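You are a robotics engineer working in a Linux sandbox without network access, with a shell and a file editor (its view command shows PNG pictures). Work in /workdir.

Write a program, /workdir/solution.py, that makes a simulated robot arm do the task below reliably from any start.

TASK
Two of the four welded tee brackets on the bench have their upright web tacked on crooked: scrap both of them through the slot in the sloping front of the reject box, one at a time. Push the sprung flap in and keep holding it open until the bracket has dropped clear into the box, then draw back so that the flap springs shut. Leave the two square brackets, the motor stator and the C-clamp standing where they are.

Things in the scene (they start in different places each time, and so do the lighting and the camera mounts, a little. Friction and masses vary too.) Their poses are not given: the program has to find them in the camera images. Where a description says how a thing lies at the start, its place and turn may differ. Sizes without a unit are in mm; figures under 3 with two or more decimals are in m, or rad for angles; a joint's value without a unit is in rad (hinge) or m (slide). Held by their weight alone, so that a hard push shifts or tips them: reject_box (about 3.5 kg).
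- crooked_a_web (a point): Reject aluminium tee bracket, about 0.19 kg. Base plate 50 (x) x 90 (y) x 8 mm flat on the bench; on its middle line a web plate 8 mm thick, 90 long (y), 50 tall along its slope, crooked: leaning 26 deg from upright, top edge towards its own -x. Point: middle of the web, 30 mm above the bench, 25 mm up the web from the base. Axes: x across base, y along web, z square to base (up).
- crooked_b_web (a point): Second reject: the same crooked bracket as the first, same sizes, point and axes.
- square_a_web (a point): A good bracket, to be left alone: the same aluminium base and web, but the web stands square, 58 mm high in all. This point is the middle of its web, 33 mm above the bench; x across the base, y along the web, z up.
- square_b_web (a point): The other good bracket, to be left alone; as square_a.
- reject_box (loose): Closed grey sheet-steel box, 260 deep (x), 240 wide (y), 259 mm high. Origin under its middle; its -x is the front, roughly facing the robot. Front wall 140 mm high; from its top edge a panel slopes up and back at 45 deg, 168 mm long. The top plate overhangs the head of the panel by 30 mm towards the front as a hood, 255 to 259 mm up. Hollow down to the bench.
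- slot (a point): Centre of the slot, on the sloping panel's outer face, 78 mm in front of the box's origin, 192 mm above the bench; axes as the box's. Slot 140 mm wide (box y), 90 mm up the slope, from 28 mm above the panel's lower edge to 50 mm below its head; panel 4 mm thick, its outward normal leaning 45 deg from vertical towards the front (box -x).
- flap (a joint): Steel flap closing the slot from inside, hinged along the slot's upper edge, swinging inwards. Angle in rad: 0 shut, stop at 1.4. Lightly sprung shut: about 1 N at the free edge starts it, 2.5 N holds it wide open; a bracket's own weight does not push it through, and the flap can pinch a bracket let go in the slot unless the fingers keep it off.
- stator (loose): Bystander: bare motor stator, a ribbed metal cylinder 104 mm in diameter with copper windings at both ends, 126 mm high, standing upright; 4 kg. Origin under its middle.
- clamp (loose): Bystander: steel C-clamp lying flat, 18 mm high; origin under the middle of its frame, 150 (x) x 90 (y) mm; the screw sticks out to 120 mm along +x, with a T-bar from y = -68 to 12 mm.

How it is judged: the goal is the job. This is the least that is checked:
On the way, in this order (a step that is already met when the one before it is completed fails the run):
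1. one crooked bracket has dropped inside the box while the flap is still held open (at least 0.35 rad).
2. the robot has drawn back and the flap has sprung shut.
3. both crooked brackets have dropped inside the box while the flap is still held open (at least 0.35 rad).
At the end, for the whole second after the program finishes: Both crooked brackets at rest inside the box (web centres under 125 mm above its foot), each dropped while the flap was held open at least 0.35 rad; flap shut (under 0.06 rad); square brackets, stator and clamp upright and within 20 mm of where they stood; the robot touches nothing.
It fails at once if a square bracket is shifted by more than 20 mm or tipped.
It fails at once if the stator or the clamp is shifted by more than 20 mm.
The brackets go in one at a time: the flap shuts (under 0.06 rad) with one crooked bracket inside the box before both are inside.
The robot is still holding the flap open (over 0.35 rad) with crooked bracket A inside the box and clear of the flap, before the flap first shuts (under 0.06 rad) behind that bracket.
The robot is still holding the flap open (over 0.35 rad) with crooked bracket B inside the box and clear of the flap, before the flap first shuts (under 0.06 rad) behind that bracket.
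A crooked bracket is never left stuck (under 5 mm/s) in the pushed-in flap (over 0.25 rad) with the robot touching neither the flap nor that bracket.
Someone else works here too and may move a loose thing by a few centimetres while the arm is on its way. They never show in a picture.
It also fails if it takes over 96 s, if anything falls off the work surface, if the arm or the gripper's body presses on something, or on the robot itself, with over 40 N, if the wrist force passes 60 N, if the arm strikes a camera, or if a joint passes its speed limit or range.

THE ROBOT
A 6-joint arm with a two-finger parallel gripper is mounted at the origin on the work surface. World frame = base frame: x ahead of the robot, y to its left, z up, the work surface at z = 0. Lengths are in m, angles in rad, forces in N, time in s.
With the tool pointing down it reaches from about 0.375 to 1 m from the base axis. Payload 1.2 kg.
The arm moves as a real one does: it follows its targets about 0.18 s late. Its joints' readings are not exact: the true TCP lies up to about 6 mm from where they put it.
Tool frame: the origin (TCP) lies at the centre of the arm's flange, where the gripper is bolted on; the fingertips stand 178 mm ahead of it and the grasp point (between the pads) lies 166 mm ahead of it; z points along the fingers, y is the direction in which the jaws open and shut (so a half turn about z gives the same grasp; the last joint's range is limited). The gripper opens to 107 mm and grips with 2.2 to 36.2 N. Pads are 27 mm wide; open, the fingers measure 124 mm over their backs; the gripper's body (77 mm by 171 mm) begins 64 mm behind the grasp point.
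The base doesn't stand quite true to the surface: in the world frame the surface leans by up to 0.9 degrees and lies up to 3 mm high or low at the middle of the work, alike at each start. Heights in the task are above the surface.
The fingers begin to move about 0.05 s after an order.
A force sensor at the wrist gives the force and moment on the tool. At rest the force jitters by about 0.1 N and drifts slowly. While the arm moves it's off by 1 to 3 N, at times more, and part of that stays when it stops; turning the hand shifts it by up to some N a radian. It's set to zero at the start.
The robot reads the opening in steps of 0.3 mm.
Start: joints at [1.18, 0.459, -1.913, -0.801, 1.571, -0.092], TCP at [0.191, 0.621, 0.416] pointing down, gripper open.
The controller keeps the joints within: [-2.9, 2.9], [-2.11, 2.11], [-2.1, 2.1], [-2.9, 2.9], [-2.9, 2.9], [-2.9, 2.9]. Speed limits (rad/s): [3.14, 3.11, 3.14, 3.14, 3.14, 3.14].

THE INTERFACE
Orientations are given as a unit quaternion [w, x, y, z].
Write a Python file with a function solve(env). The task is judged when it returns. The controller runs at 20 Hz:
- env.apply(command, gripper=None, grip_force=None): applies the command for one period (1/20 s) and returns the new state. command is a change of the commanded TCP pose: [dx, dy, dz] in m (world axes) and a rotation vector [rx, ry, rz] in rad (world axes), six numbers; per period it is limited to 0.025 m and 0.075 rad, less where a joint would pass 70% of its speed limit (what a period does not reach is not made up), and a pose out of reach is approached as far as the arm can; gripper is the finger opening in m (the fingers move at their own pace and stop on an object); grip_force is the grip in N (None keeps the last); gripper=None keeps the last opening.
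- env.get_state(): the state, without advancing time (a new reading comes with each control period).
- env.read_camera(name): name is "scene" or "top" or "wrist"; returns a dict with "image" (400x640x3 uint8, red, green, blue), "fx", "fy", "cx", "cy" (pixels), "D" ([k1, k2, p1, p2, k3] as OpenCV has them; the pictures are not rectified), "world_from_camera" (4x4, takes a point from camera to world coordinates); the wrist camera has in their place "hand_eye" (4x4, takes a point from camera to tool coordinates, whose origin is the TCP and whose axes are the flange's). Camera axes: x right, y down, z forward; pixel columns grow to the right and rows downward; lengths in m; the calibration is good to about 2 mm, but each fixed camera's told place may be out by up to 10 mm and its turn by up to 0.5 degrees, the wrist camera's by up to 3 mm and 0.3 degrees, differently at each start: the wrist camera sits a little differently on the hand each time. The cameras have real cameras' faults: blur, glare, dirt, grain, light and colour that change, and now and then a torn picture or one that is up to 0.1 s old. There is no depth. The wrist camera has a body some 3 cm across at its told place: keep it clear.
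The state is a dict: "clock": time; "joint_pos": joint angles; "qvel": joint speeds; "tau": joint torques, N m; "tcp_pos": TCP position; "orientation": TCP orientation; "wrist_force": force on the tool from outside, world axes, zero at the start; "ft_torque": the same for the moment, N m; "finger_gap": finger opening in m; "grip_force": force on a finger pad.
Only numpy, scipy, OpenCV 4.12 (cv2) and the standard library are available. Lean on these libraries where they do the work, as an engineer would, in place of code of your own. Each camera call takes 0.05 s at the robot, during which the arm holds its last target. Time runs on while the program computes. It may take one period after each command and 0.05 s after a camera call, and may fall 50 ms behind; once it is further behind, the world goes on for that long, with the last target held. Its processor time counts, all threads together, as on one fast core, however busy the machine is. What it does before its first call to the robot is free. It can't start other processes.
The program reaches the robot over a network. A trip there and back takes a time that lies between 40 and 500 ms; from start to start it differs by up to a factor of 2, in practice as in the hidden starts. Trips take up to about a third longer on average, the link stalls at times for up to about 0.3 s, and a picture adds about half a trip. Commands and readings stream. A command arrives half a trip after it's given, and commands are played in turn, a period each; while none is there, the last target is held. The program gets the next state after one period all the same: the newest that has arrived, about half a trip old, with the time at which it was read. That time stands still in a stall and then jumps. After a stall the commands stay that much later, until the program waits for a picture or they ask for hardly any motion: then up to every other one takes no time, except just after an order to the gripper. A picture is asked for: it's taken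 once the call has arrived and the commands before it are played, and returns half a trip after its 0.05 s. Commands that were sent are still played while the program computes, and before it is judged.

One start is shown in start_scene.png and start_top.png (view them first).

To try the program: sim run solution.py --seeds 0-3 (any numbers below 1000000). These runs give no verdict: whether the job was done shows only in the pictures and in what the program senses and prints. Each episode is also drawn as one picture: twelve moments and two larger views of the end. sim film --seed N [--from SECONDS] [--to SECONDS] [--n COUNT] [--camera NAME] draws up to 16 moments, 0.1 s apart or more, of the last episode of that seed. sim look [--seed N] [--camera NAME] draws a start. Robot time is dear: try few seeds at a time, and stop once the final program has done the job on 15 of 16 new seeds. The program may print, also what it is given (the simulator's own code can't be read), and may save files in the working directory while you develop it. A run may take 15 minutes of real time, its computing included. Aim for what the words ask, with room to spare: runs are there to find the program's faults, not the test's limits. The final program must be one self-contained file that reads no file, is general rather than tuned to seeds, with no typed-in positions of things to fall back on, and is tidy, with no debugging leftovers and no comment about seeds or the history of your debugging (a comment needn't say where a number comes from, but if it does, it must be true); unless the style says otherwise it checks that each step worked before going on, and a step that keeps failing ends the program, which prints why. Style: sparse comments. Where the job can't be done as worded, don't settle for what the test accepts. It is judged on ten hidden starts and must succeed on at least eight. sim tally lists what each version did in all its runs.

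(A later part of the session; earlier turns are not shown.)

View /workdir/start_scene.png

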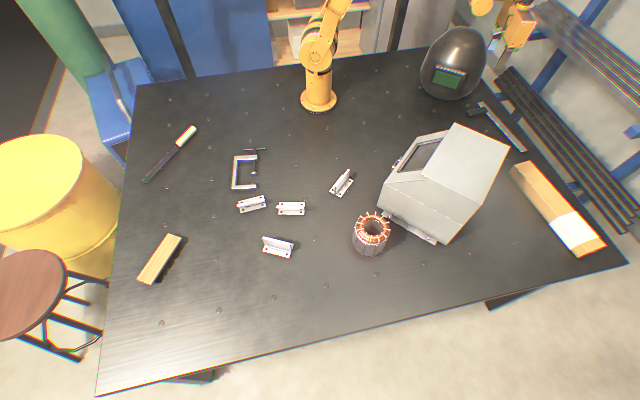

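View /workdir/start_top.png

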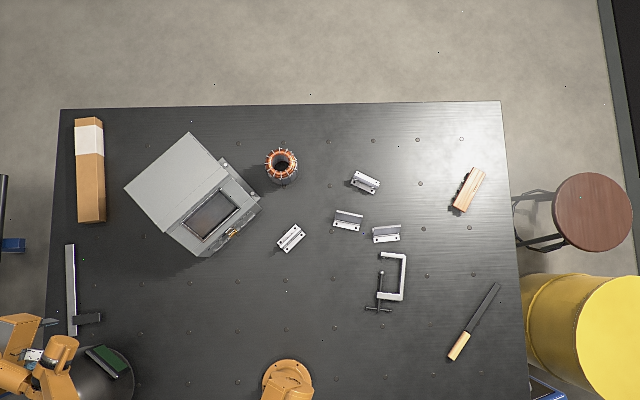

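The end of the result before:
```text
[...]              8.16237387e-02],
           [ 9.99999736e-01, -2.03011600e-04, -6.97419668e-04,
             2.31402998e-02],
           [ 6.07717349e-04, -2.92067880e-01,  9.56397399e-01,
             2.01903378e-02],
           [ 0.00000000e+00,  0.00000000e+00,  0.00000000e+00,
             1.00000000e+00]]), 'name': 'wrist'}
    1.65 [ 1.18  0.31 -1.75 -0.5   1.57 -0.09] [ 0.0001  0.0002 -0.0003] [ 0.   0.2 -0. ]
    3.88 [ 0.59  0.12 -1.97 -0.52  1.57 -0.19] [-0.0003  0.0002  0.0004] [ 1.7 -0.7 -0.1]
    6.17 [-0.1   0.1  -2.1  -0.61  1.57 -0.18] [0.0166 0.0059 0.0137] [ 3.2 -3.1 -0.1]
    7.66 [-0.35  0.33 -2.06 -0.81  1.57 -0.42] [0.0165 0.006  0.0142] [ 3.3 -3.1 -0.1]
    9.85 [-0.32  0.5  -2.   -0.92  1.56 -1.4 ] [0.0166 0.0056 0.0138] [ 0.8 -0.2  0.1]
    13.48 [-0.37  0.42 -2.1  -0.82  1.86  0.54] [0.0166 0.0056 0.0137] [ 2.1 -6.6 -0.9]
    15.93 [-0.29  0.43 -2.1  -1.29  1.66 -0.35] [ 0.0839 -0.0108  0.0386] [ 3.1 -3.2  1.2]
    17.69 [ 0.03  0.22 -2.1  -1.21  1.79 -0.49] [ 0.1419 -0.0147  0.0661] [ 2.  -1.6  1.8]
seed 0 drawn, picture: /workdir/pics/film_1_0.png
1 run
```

```bash
cd /workdir; cat > dev/kin.py <<'E'
import pickle,numpy as np,cv2
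from scipy.spatial.transform import Rotation as R
from scipy.optimize import least_squares
np.set_printoptions(precision=4,suppress=True)
log,pics=pickle.load(open('data/probe.pkl','rb'))
I=[p['image'][...,::-1] for p in pics[3:]]
cv2.imwrite('z.png',np.vstack([np.hstack(I[2*k:2+2*k]) for k in range(5)]))
q=np.array([s['joint_pos'] for s in log]);P=np.array([s['tcp_pos'] for s in log]);Q=R.from_quat([s['orientation'] for s in log],scalar_first=True)
import itertools
best=[]
for sg in itertools.product([1,-1],repeat=2):
  for a5 in ([0,0,1],[1,0,0]):
   for a6 in([0,0,1],[1,0,0],[0,1,0]):
    for s6 in (1,-1):
     ax=np.array([[0,0,1],[0,1,0],[0,-1,0],[0,1,0],np.array(a5)*sg[0],np.array(a6)*s6],float)
     r=R.identity(len(q))
     for i in range(6): r=r*R.from_rotvec(q[:,i:i+1]*ax[i])
     d=r.inv()*Q; e=(d*d.mean().inv()).magnitude().std()
     best.append((e,ax,d.mean().as_matrix()))
best.sort(key=lambda t:t[0]);print(best[0]);ax=best[0][1]
r=R.identity(len(q));A=[]
for i in range(6):
    r=r*R.from_rotvec(q[:,i:i+1]*ax[i]);A.append(r.as_matrix())
A=np.concatenate(A,2).reshape(-1,18)
x,_,rk,sv=np.linalg.lstsq(A,P.ravel(),rcond=1e-4);print(x.reshape(6,3),rk,sv,np.abs(A@x-P.ravel()).max())
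print(np.diff([s['clock'] for s in log])[:80])
E
python3 dev/kin.py
```

View /workdir/z.png

View /workdir/pics/film_1_0.png

```text
(np.float64(1.4843861417487662e-16), array([[ 0.,  0.,  1.],
       [ 0.,  1.,  0.],
       [ 0., -1.,  0.],
       [ 0.,  1.,  0.],
       [ 0.,  0.,  1.],
       [ 0., -1.,  0.]]), array([[-0., -1., -0.],
       [ 0.,  0., -1.],
       [ 1., -0.,  0.]]))
[[-0.      0.015   0.2636]
 [-0.      0.015   0.5184]
 [-0.      0.015   0.3792]
 [ 0.      0.015   0.0769]
 [ 0.     -0.0201  0.0769]
 [-0.     -0.0201  0.    ]] 13 [43.798  43.3664 43.1453  8.1511  7.8173  4.2396  3.7257  1.9064  1.8231
  1.4067  1.0933  1.0572  0.956   0.      0.      0.      0.      0.    ] 1.3877787807814457e-15
[0.05   0.05   0.05   0.05   0.05   0.05   0.05   0.05   0.05   0.05
 0.05   0.05   0.05   0.05   0.05   0.05   0.05   0.05   0.05   0.05
 0.05   0.05   0.1833 0.05   0.05   0.05   0.05   0.05   0.05   0.05
 0.05   0.05   0.05   0.05   0.05   0.05   0.05   0.05   0.05   0.05
 0.05   0.05   0.05   0.05   0.05   0.05   0.05   0.05   0.05   0.05
 0.05   0.05   0.05   0.05   0.05   0.05   0.05   0.05   0.05   0.05
 0.05   0.05   0.05   0.05   0.1833 0.05   0.05   0.05   0.05   0.05
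 0.05   0.05   0.05   0.05   0.05   0.05   0.05   0.05   0.05   0.05  ]
```

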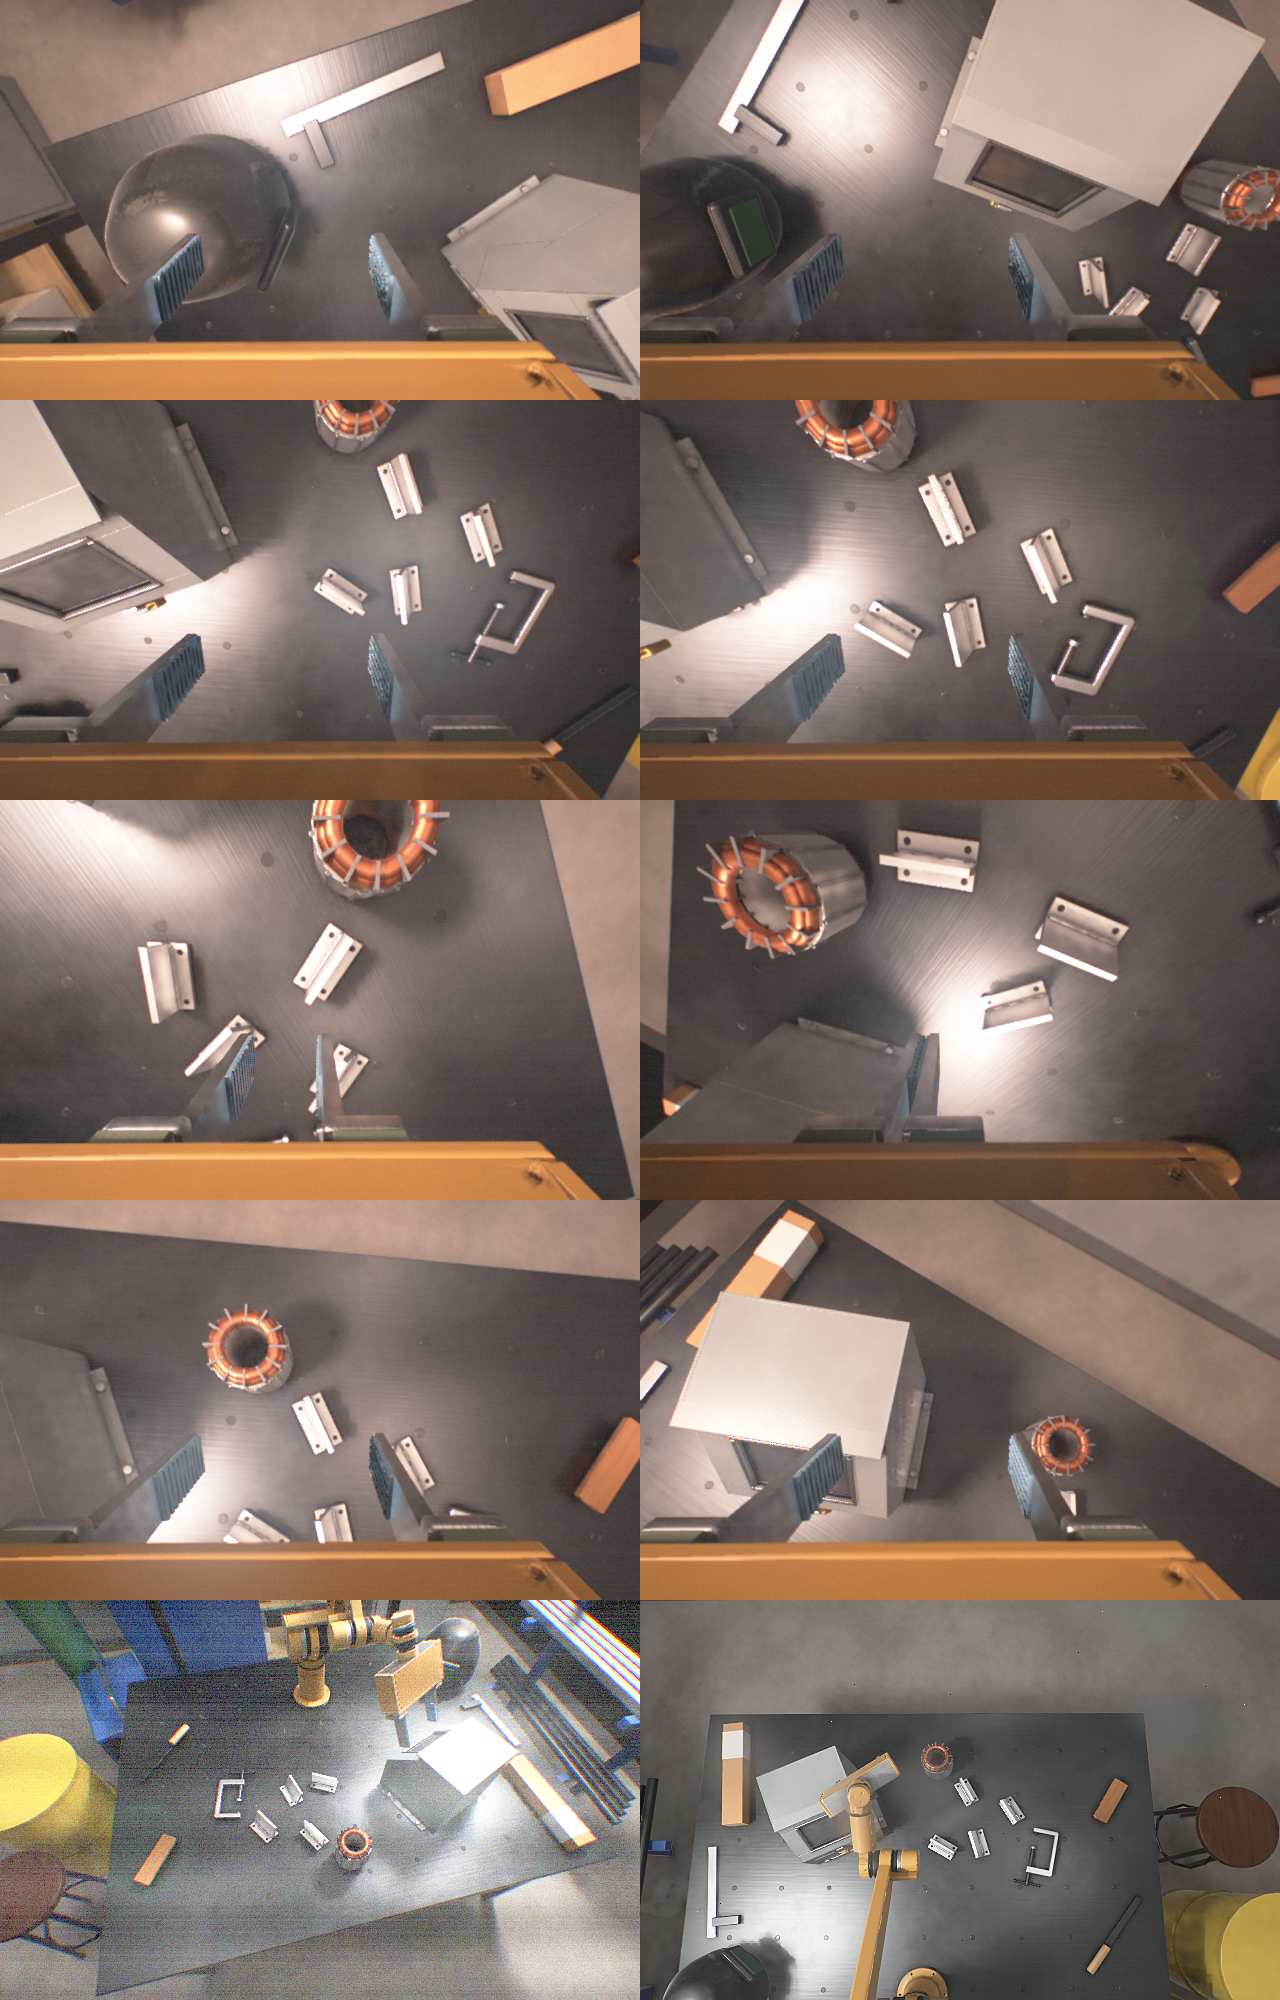

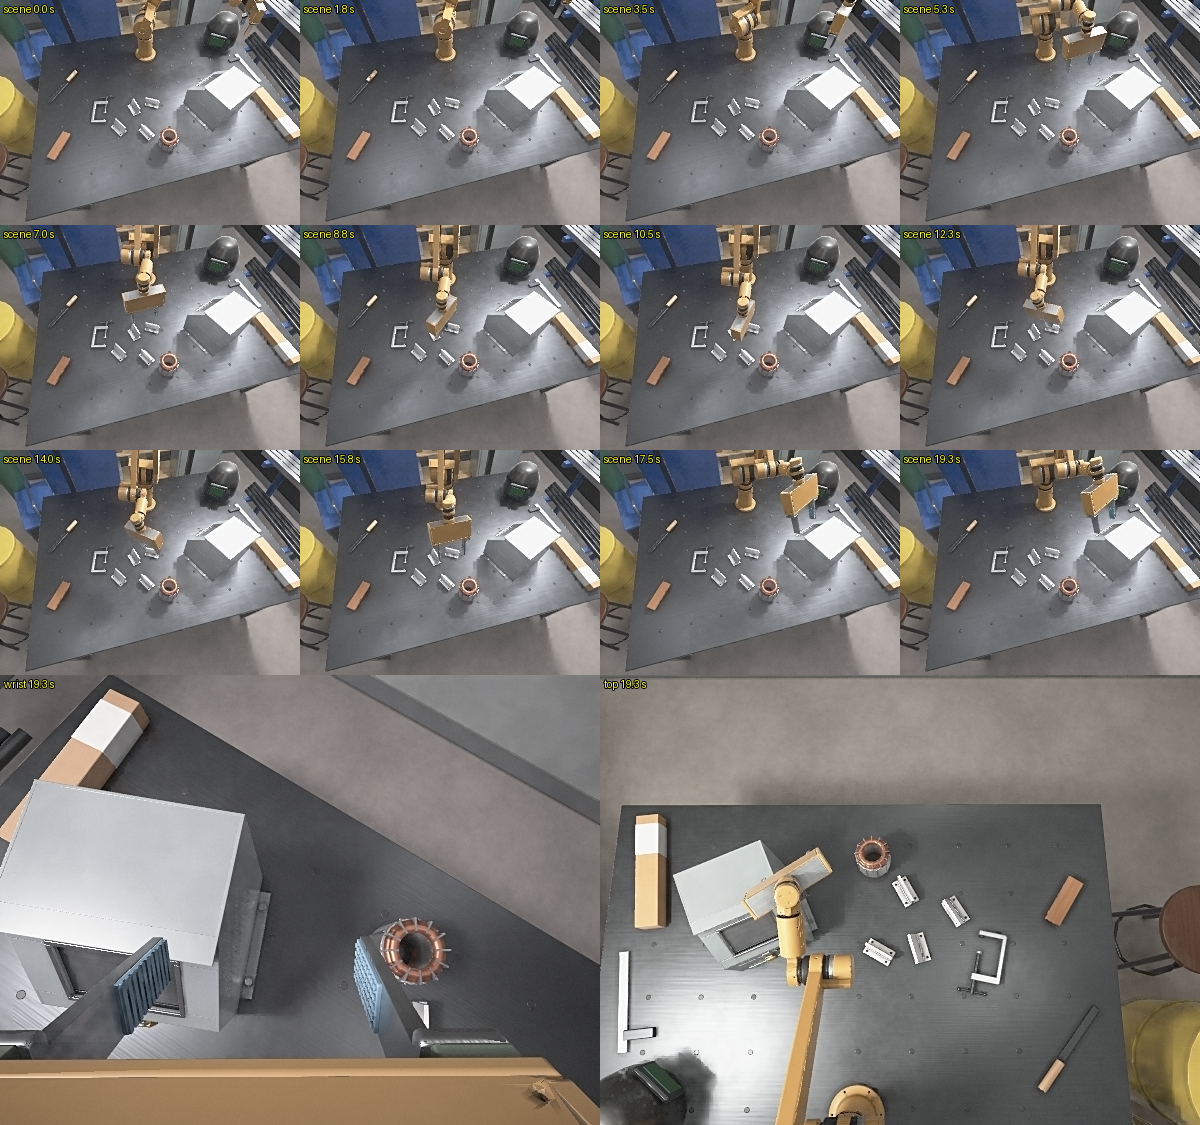

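```bash
cd /workdir; cat > dev/ov.py <<'E'
import pickle,numpy as np,cv2
from scipy.spatial.transform import Rotation as R
log,pics=pickle.load(open('data/probe.pkl','rb'))
ax=np.array([[0,0,1],[0,1,0],[0,-1,0],[0,1,0],[0,0,1],[0,-1,0.]])
L=np.array([[0,0,.2636],[0,0,.5184],[0,0,.3792],[0,.06,.1538],[0,-.0402,0],[0,0,0]])
out=[]
for c in pics[-2:]:
    q=c['state']['joint_pos'];r=np.eye(3);p=np.zeros(3);im=cv2.resize(c['image'][...,::-1],None,fx=4,fy=4,interpolation=cv2.INTER_CUBIC)
    T=np.linalg.inv(c['world_from_camera']);K=np.array([[c['fx'],0,c['cx']],[0,c['fy'],c['cy']],[0,0,1]])
    pr=lambda X:tuple(int(v) for v in (cv2.projectPoints(np.array([X]),cv2.Rodrigues(T[:3,:3])[0],T[:3,3],K,c['D'])[0].ravel()+.5)*4)
    for i in range(6):
        r=r@R.from_rotvec(ax[i]*q[i]).as_matrix();p2=p+r@L[i];cv2.line(im,pr(p),pr(p2),(255,0,0),1);p=p2
        if i<4:
            for k in(-.1,-.05,0,.05,.1):cv2.circle(im,pr(p+r@[0,k,0]),3,(0,0,255) if k>0 else (0,255,0),-1)
    out.append(im)
cv2.imwrite('z.png',np.vstack([out[0][:700,900:2100],out[1][900:1600,400:1600]]))
E
python3 dev/ov.py; sim look --seed 0 --camera foo
```

View /workdir/z.png

```text
refused: cameras: scene, top, wrist
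```

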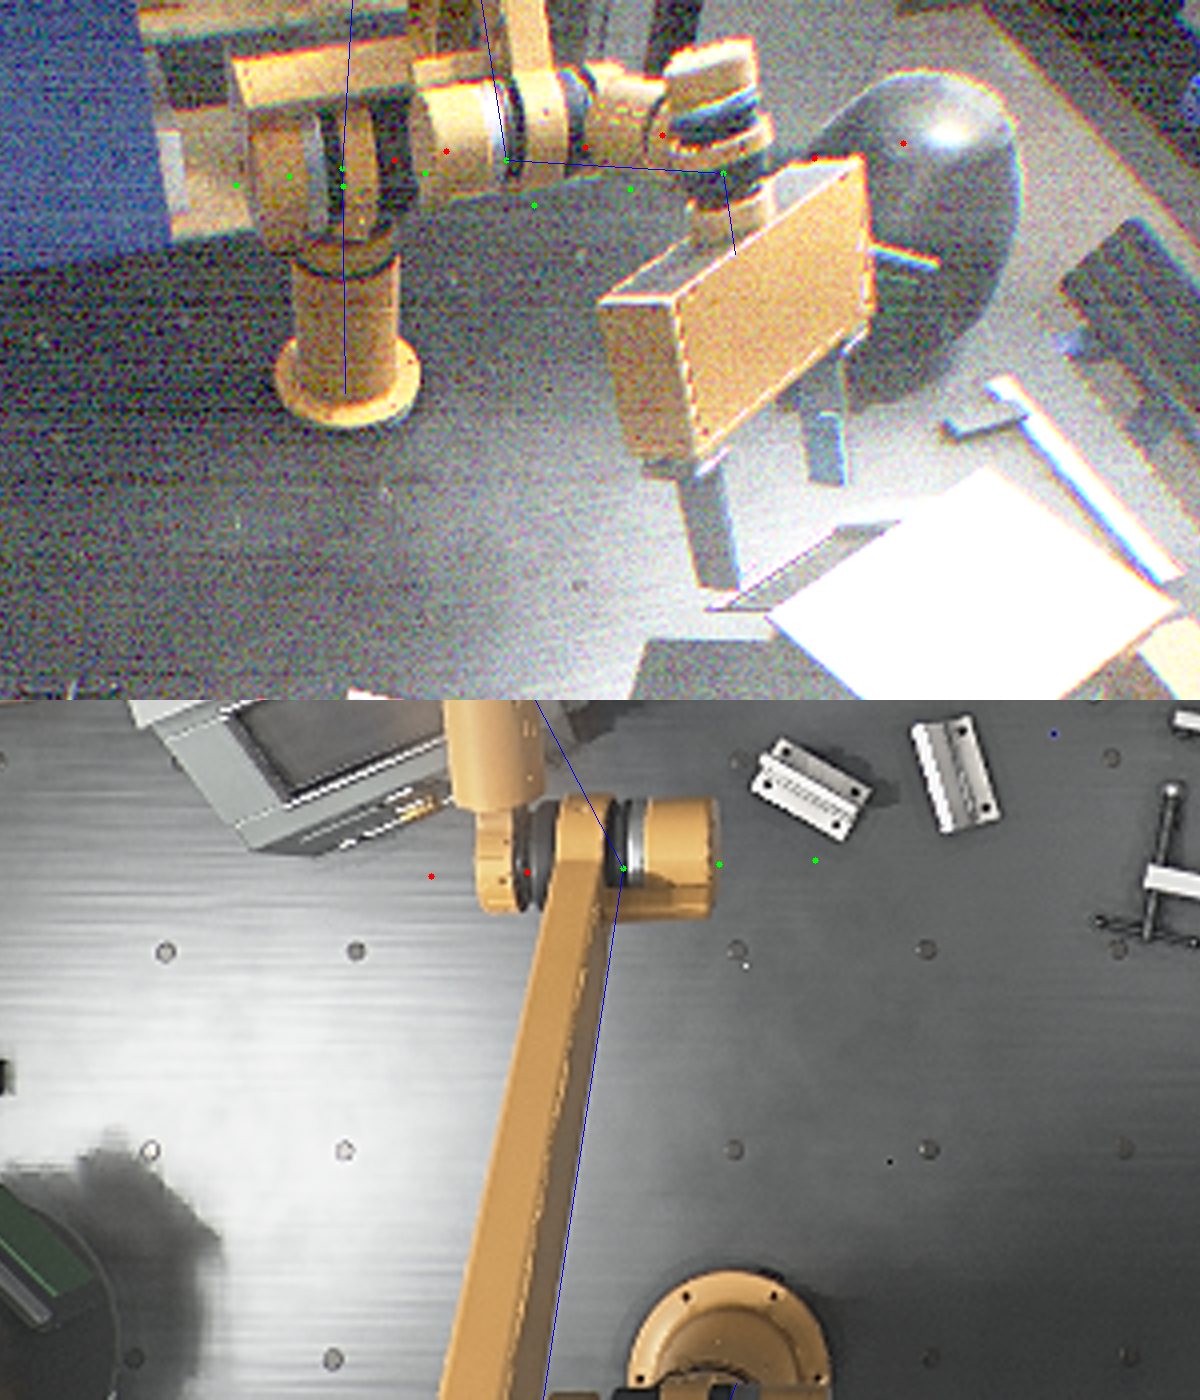

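```bash
cd /workdir; cat > dev/kinem.py <<'E'
import numpy as np
from scipy.spatial.transform import Rotation as Rot
AXES = np.array([[0, 0, 1], [0, 1, 0], [0, -1, 0], [0, 1, 0], [0, 0, 1], [0, -1, 0]], float)
SHOULDER, UPPER, FORE, SIDE, WRIST, FLANGE = 0.2636, 0.5184, 0.3792, 0.06, 0.1538, 0.0402
LINKS = np.array([[0, 0, SHOULDER], [0, 0, UPPER], [0, 0, FORE], [0, SIDE, WRIST], [0, -FLANGE, 0], [0, 0, 0]])
TOOL_AXES = np.array([[0, -1, 0], [0, 0, -1], [1, 0, 0]], float)
Q_MAX = np.array([2.9, 2.11, 2.1, 2.9, 2.9, 2.9])
def pose(R=np.eye(3), p=(0, 0, 0)):
    T = np.eye(4); T[:3, :3], T[:3, 3] = R, p
    return T
def rot(v): return Rot.from_rotvec(v).as_matrix()
def fk(q):
    R, p = np.eye(3), np.zeros(3)
    for turn, link in zip(rot(AXES * np.reshape(q, (6, 1))), LINKS):
        R = R @ turn; p = p + R @ link
    return pose(R @ TOOL_AXES, p)
def ik(T, side):
    w = T[:3, 3] - FLANGE * T[:3, 2]
    q1 = np.arctan2(w[1], w[0]) - np.arcsin(SIDE / np.hypot(w[0], w[1]))
    B = rot([0, 0, -q1]); M = B @ T[:3, :3] @ TOOL_AXES.T; w = B @ w
    q5 = side * np.arccos(np.clip(M[1, 1], -1, 1))
    pitch = np.arctan2(side * M[2, 1], -side * M[0, 1]) % (2 * np.pi)
    q6 = -np.arctan2(side * M[1, 2], side * M[1, 0])
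    r, z = w[0] - WRIST * np.sin(pitch), w[2] - WRIST * np.cos(pitch) - SHOULDER
    c = (r * r + z * z - UPPER ** 2 - FORE ** 2) / (2 * UPPER * FORE)
    if abs(c) > 1: return None
    bend = np.arccos(c)
    q2 = np.arctan2(r, z) - np.arctan2(FORE * np.sin(bend), UPPER + FORE * c)
    return np.array([q1, q2, -bend, pitch - q2 - bend, q5, q6])
if __name__=='__main__':
    for q in([1.18,.459,-1.913,-.801,1.571,-.092],[.2,.7,-1.5,2,-1.2,1.3]): print(fk(q)[:3,3],ik(fk(q),np.sign(q[4])))
E
python3 dev/kinem.py
cat dev/kinem.py | sed '/__main__/,$d' > dev/probe2.py; cat >> dev/probe2.py <<'E'
import pickle,os,glob
def solve(env):
    pics=[];log=[]
    Q=[np.array(env.get_state()['joint_pos'])]
    def pic(n):
        c=env.read_camera(n); c['name']=n; c['state']=env.get_state(); pics.append(c); return c
    def run(f,g=None):
        u=np.linspace(0,1,101);qs=np.array([f(x) for x in u]);Ts=np.array([fk(q) for q in qs])
        Rs=Rot.from_matrix(Ts[:,:3,:3])
        c=np.max([np.linalg.norm(np.diff(Ts[:,:3,3],axis=0),axis=1)/.02,(Rs[1:]*Rs[:-1].inv()).magnitude()/.066,np.abs(np.diff(qs,axis=0)).max(1)/.085],0)
        c=np.r_[0,np.cumsum(c)];n=int(c[-1])+8
        v=np.minimum(1,np.minimum(np.arange(1,n+1),np.arange(n,0,-1))/8);s=np.cumsum(v)/v.sum()
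        for x in np.interp(s*c[-1],c,u):
            q=f(x);A,B=fk(Q[0]),fk(q)
            st=env.apply(np.r_[B[:3,3]-A[:3,3],Rot.from_matrix(B[:3,:3]@A[:3,:3].T).as_rotvec()],g);Q[0]=q;log.append((q,st))
        for k in range(10): log.append((q,env.apply(np.zeros(6))))
        s=pic('wrist')['state'];print(round(s['clock'],2),np.round(q,2),np.round(s['joint_pos']-q,4),np.round(s['wrist_force'],1))
    def go(q,g=None):
        a=Q[0].copy();run(lambda u:a+(q-a)*u,g)
    pic('scene');pic('top')
    from scipy.interpolate import PchipInterpolator as PI
    down=lambda p,yaw=0,R=np.eye(3):pose(rot([0,0,yaw])@R@np.diag([-1.,1,-1]),p)
    b=ik(down([.56,0,.45]),-1);a=Q[0].copy()
    m=np.array([.5,.5,-1.25,np.pi-1.75,0,0]);d=np.array([0,0,0,0,.2,0])
    f=PI([0,.45,.55,1],[a,m+d,m-d,b]);print(min(fk(f(u))[2,3]+.178*fk(f(u))[2,2] for u in np.linspace(0,1,30)))
    run(f,0.0)
    go(ik(down([.58,-.22,.45]),-1))
    go(ik(down([.58,-.12,.36],1.2),-1),.04)
    go(ik(down([.42,.18,.50],.45,rot([0,-.6,0])@rot([0,0,np.pi/2])),-1),.008)
    pic('scene');pic('top')
    pickle.dump((log,pics),open('data/s%d.pkl'%len(glob.glob('data/s*.pkl')),'wb'))
E
sim run dev/probe2.py --seeds 1
```

```text
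[0.19110145 0.62138701 0.41577297] [ 1.18   0.459 -1.913 -0.801  1.571 -0.092]
[0.50537647 0.14880216 0.32887628] [ 0.2  0.7 -1.5  2.  -1.2  1.3]
seed 1: ran (12.01 s, 0.08 s of it while the program computed)
  peaks (forces smoothed over 0.04 s; joint_speed as a share of its limit): {'wrist_N': 0.94, 'joint_speed': 0.54}
  printed:
    0.2328898042185052
    4.8 [-0.11  0.77 -1.2   2.75 -1.57 -0.11] [ 0.001  -0.0003  0.0007  0.0012  0.0001  0.0003] [0.1 4.5 0. ]
    6.42 [-0.46  0.9  -0.93  2.88 -1.57 -0.46] [ 0.0013 -0.0002  0.0006  0.0015  0.0002  0.0003] [-0.1  4.5  0. ]
    8.38 [-0.31  0.91 -1.16  2.64 -1.57 -1.51] [-0.     -0.0001  0.0008  0.0009  0.001   0.0004] [-3.1  4.4  0.2]
    10.35 [ 0.26  0.39 -1.51  2.22 -1.68 -1.72] [-0.0007  0.0014  0.001   0.0008  0.0012  0.0003] [-4.9  2.2 -1.5]
seed 1 drawn, picture: /workdir/pics/film_2_1.png
1 run
```

```bash
cd /workdir; cat > dev/mont.py <<'E'
import pickle,sys,cv2,numpy as np
I=[]
for f in sys.argv[1:]:
    I+=[p['image'][...,::-1] for p in pickle.load(open(f,'rb'))[1][2:]]
cv2.imwrite('z.png',np.vstack([np.hstack(I[2*k:2+2*k]) for k in range(len(I)//2)]))
E
python3 dev/mont.py data/s0.pkl
```

View /workdir/z.png

View /workdir/pics/film_2_1.png

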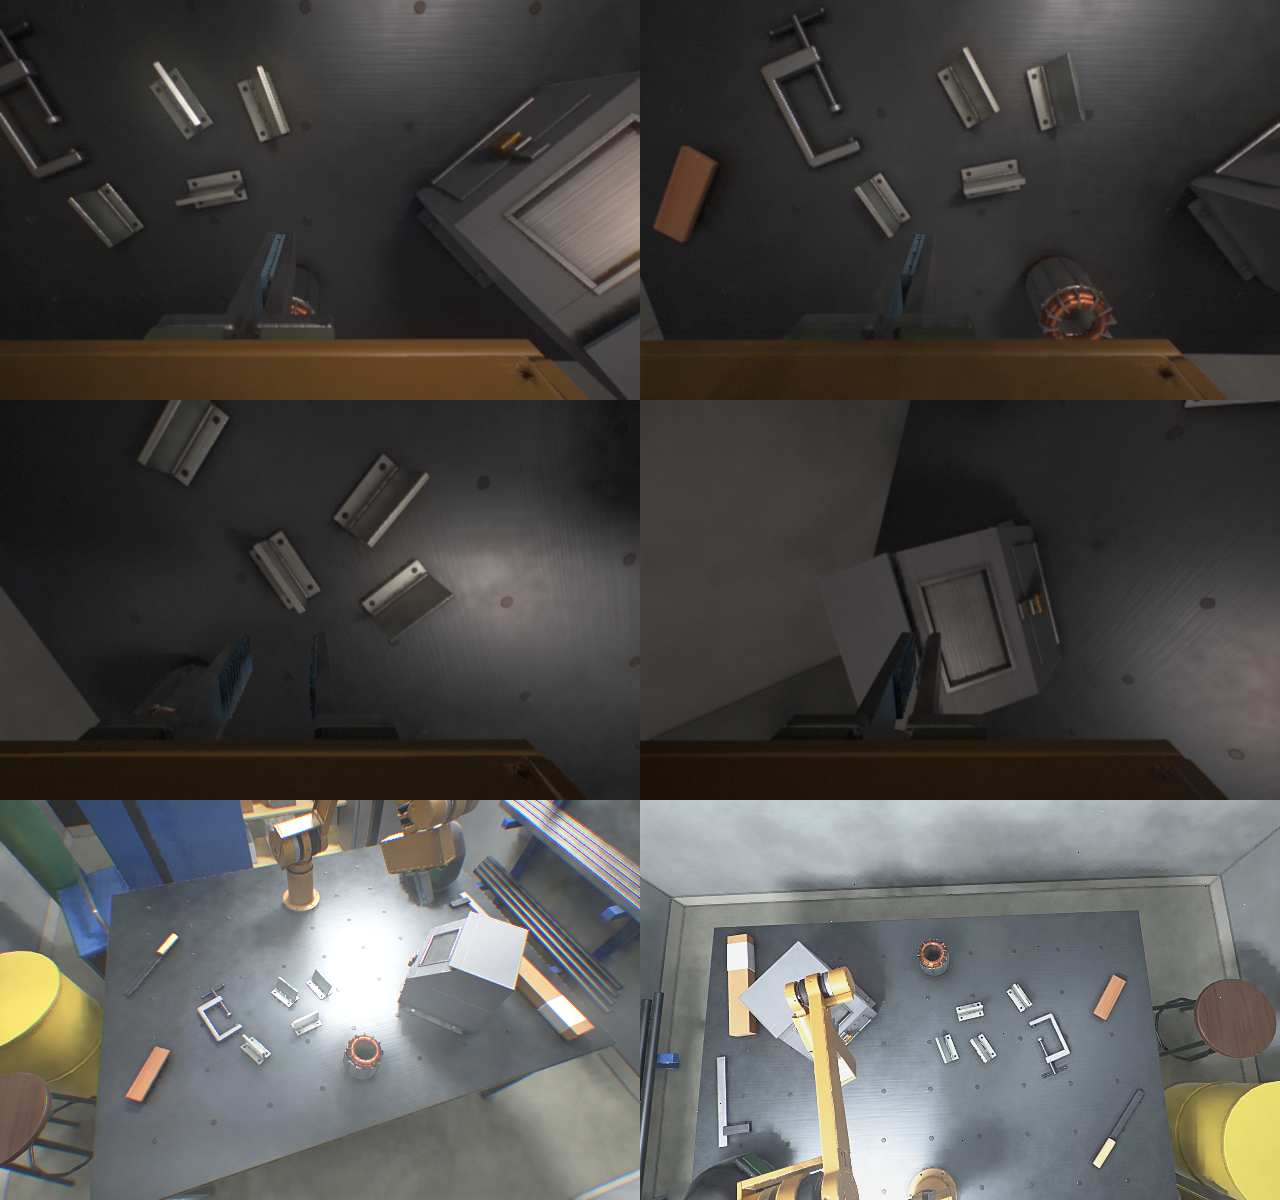

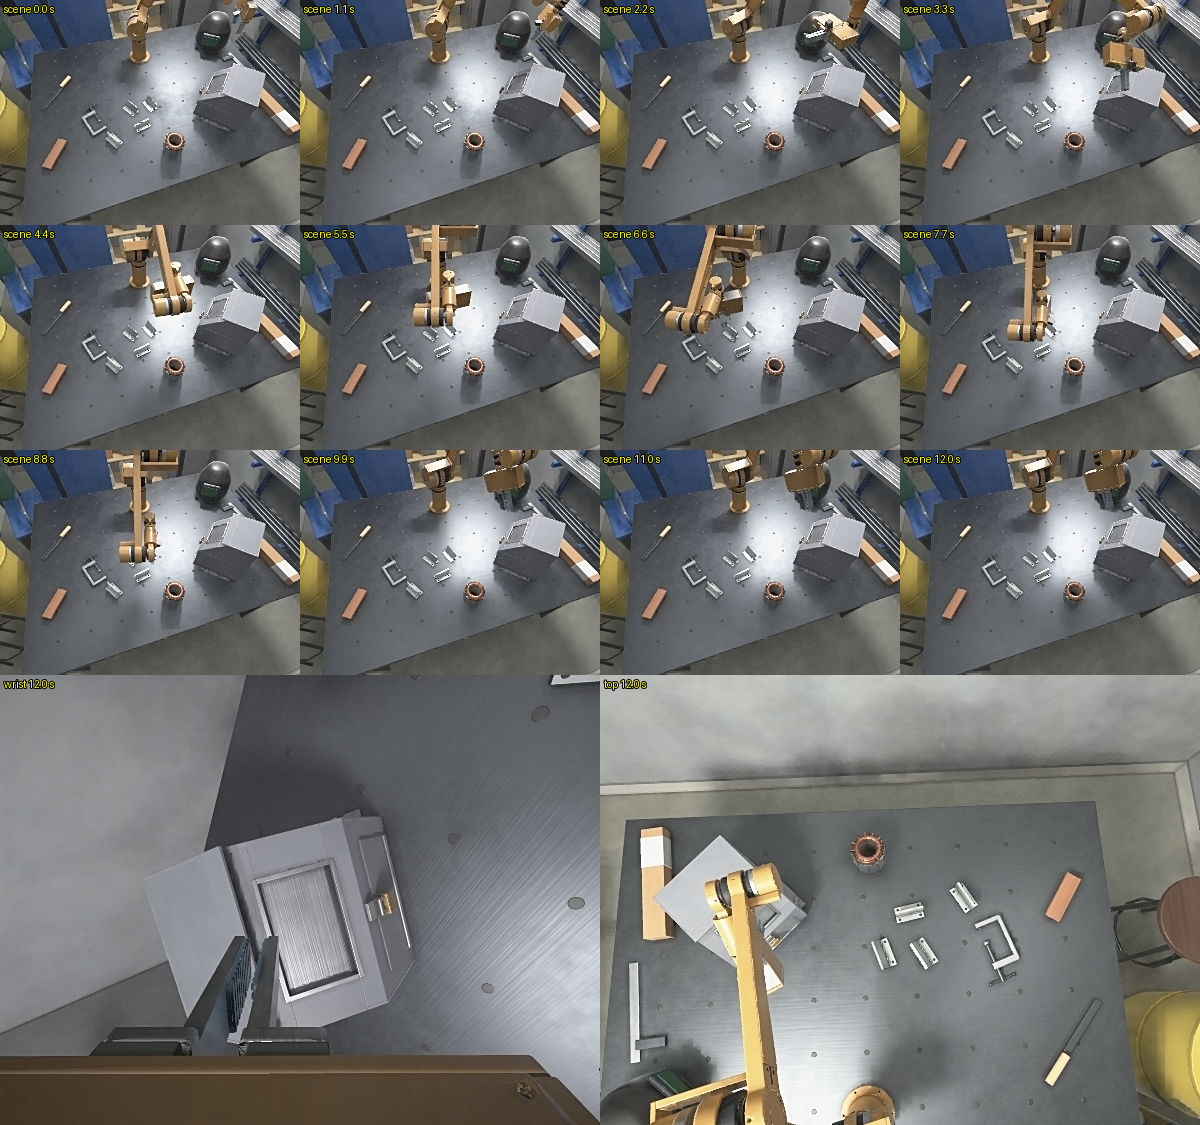

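```bash
cd /workdir; for s in 3 4 6 9; do sim run dev/probe2.py --seeds $s | grep -v drawn; done; python3 dev/mont.py data/s[1-4].pkl; python3 -c "
import cv2,numpy as np
a=cv2.imread('z.png');cv2.imwrite('z.png',np.vstack([a[k*1200:k*1200+800] for k in range(4)]).reshape(2,1600,1280,3).transpose(1,0,2,3).reshape(1600,2560,3))"
```

View /workdir/z.png

```text
seed 3: ran (11.72 s, 0.09 s of it while the program computed)
  peaks (forces smoothed over 0.04 s; joint_speed as a share of its limit): {'wrist_N': 0.94, 'joint_speed': 0.54}; upsets: ['crooked_a was moved 25 mm at 5.4 s']
  printed:
    0.23288956771037064
    4.7 [-0.11  0.77 -1.2   2.75 -1.57 -0.11] [ 0.001  -0.0003  0.0007  0.0012  0.0001  0.0003] [-1.4 -0.2  0. ]
    6.28 [-0.46  0.9  -0.93  2.88 -1.57 -0.46] [ 0.0014 -0.0003  0.0006  0.0015  0.0002  0.0003] [-1.3 -0.1 -0.3]
    8.22 [-0.31  0.91 -1.16  2.64 -1.57 -1.51] [-0.0001 -0.0001  0.0008  0.001   0.001   0.0005] [-1.2 -1.3 -0.2]
    10.15 [ 0.26  0.39 -1.51  2.22 -1.68 -1.72] [-0.0007  0.0014  0.001   0.0008  0.0012  0.0003] [-0.5 -1.5 -0.4]
1 run
seed 4: ran (11.64 s)
  peaks (forces smoothed over 0.04 s; joint_speed as a share of its limit): {'wrist_N': 0.94, 'joint_speed': 0.54}
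  printed:
    0.23288971985194384
    4.63 [-0.11  0.77 -1.2   2.75 -1.57 -0.11] [ 0.001  -0.0003  0.0007  0.0013  0.0001  0.0003] [ 3.4 -0.   0. ]
    6.21 [-0.46  0.9  -0.93  2.88 -1.57 -0.46] [ 0.0015 -0.0003  0.0006  0.0015  0.0002  0.0003] [ 3.3  0.1 -0.1]
    8.13 [-0.31  0.91 -1.16  2.64 -1.57 -1.51] [-0.0001 -0.0001  0.0008  0.001   0.001   0.0004] [ 3.5  2.2 -0.1]
    10.07 [ 0.26  0.39 -1.51  2.22 -1.68 -1.72] [-0.0007  0.0015  0.001   0.0008  0.0012  0.0003] [1.3 2.5 0.4]
1 run
seed 6: ran (11.92 s, 0.07 s of it while the program computed)
  peaks (forces smoothed over 0.04 s; joint_speed as a share of its limit): {'wrist_N': 0.94, 'joint_speed': 0.54}
  printed:
    0.23289095685280048
    4.75 [-0.11  0.77 -1.2   2.75 -1.57 -0.11] [ 0.001  -0.0003  0.0007  0.0012  0.0001  0.0003] [-3.3 -2.1 -0. ]
    6.36 [-0.46  0.9  -0.93  2.88 -1.57 -0.46] [ 0.0014 -0.0003  0.0006  0.0015  0.0002  0.0003] [-3.2 -1.6 -0. ]
    8.32 [-0.31  0.91 -1.16  2.64 -1.57 -1.51] [-0.     -0.0001  0.0008  0.0009  0.0009  0.0004] [-2.  -4.3  0.2]
    10.28 [ 0.26  0.39 -1.51  2.22 -1.68 -1.72] [-0.0007  0.0014  0.001   0.0008  0.0012  0.0003] [ 0.4 -4.   0.1]
1 run
seed 9: ran (12.09 s, 0.07 s of it while the program computed)
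  peaks (forces smoothed over 0.04 s; joint_speed as a share of its limit): {'wrist_N': 0.94, 'joint_speed': 0.54}
  printed:
    0.23289175690045416
    4.82 [-0.11  0.77 -1.2   2.75 -1.57 -0.11] [ 0.001  -0.0003  0.0007  0.0012  0.0001  0.0003] [-1.5  2.   0. ]
    6.45 [-0.46  0.9  -0.93  2.88 -1.57 -0.46] [ 0.0013 -0.0002  0.0006  0.0015  0.0002  0.0003] [-1.6  2.  -0.2]
    8.43 [-0.31  0.91 -1.16  2.64 -1.57 -1.51] [-0.     -0.0001  0.0008  0.0009  0.001   0.0004] [-3.4  0.8 -0.1]
    10.41 [ 0.26  0.39 -1.51  2.22 -1.68 -1.72] [-0.0007  0.0014  0.001   0.0008  0.0012  0.0003] [-2.9 -0.5 -1.1]
1 run
```

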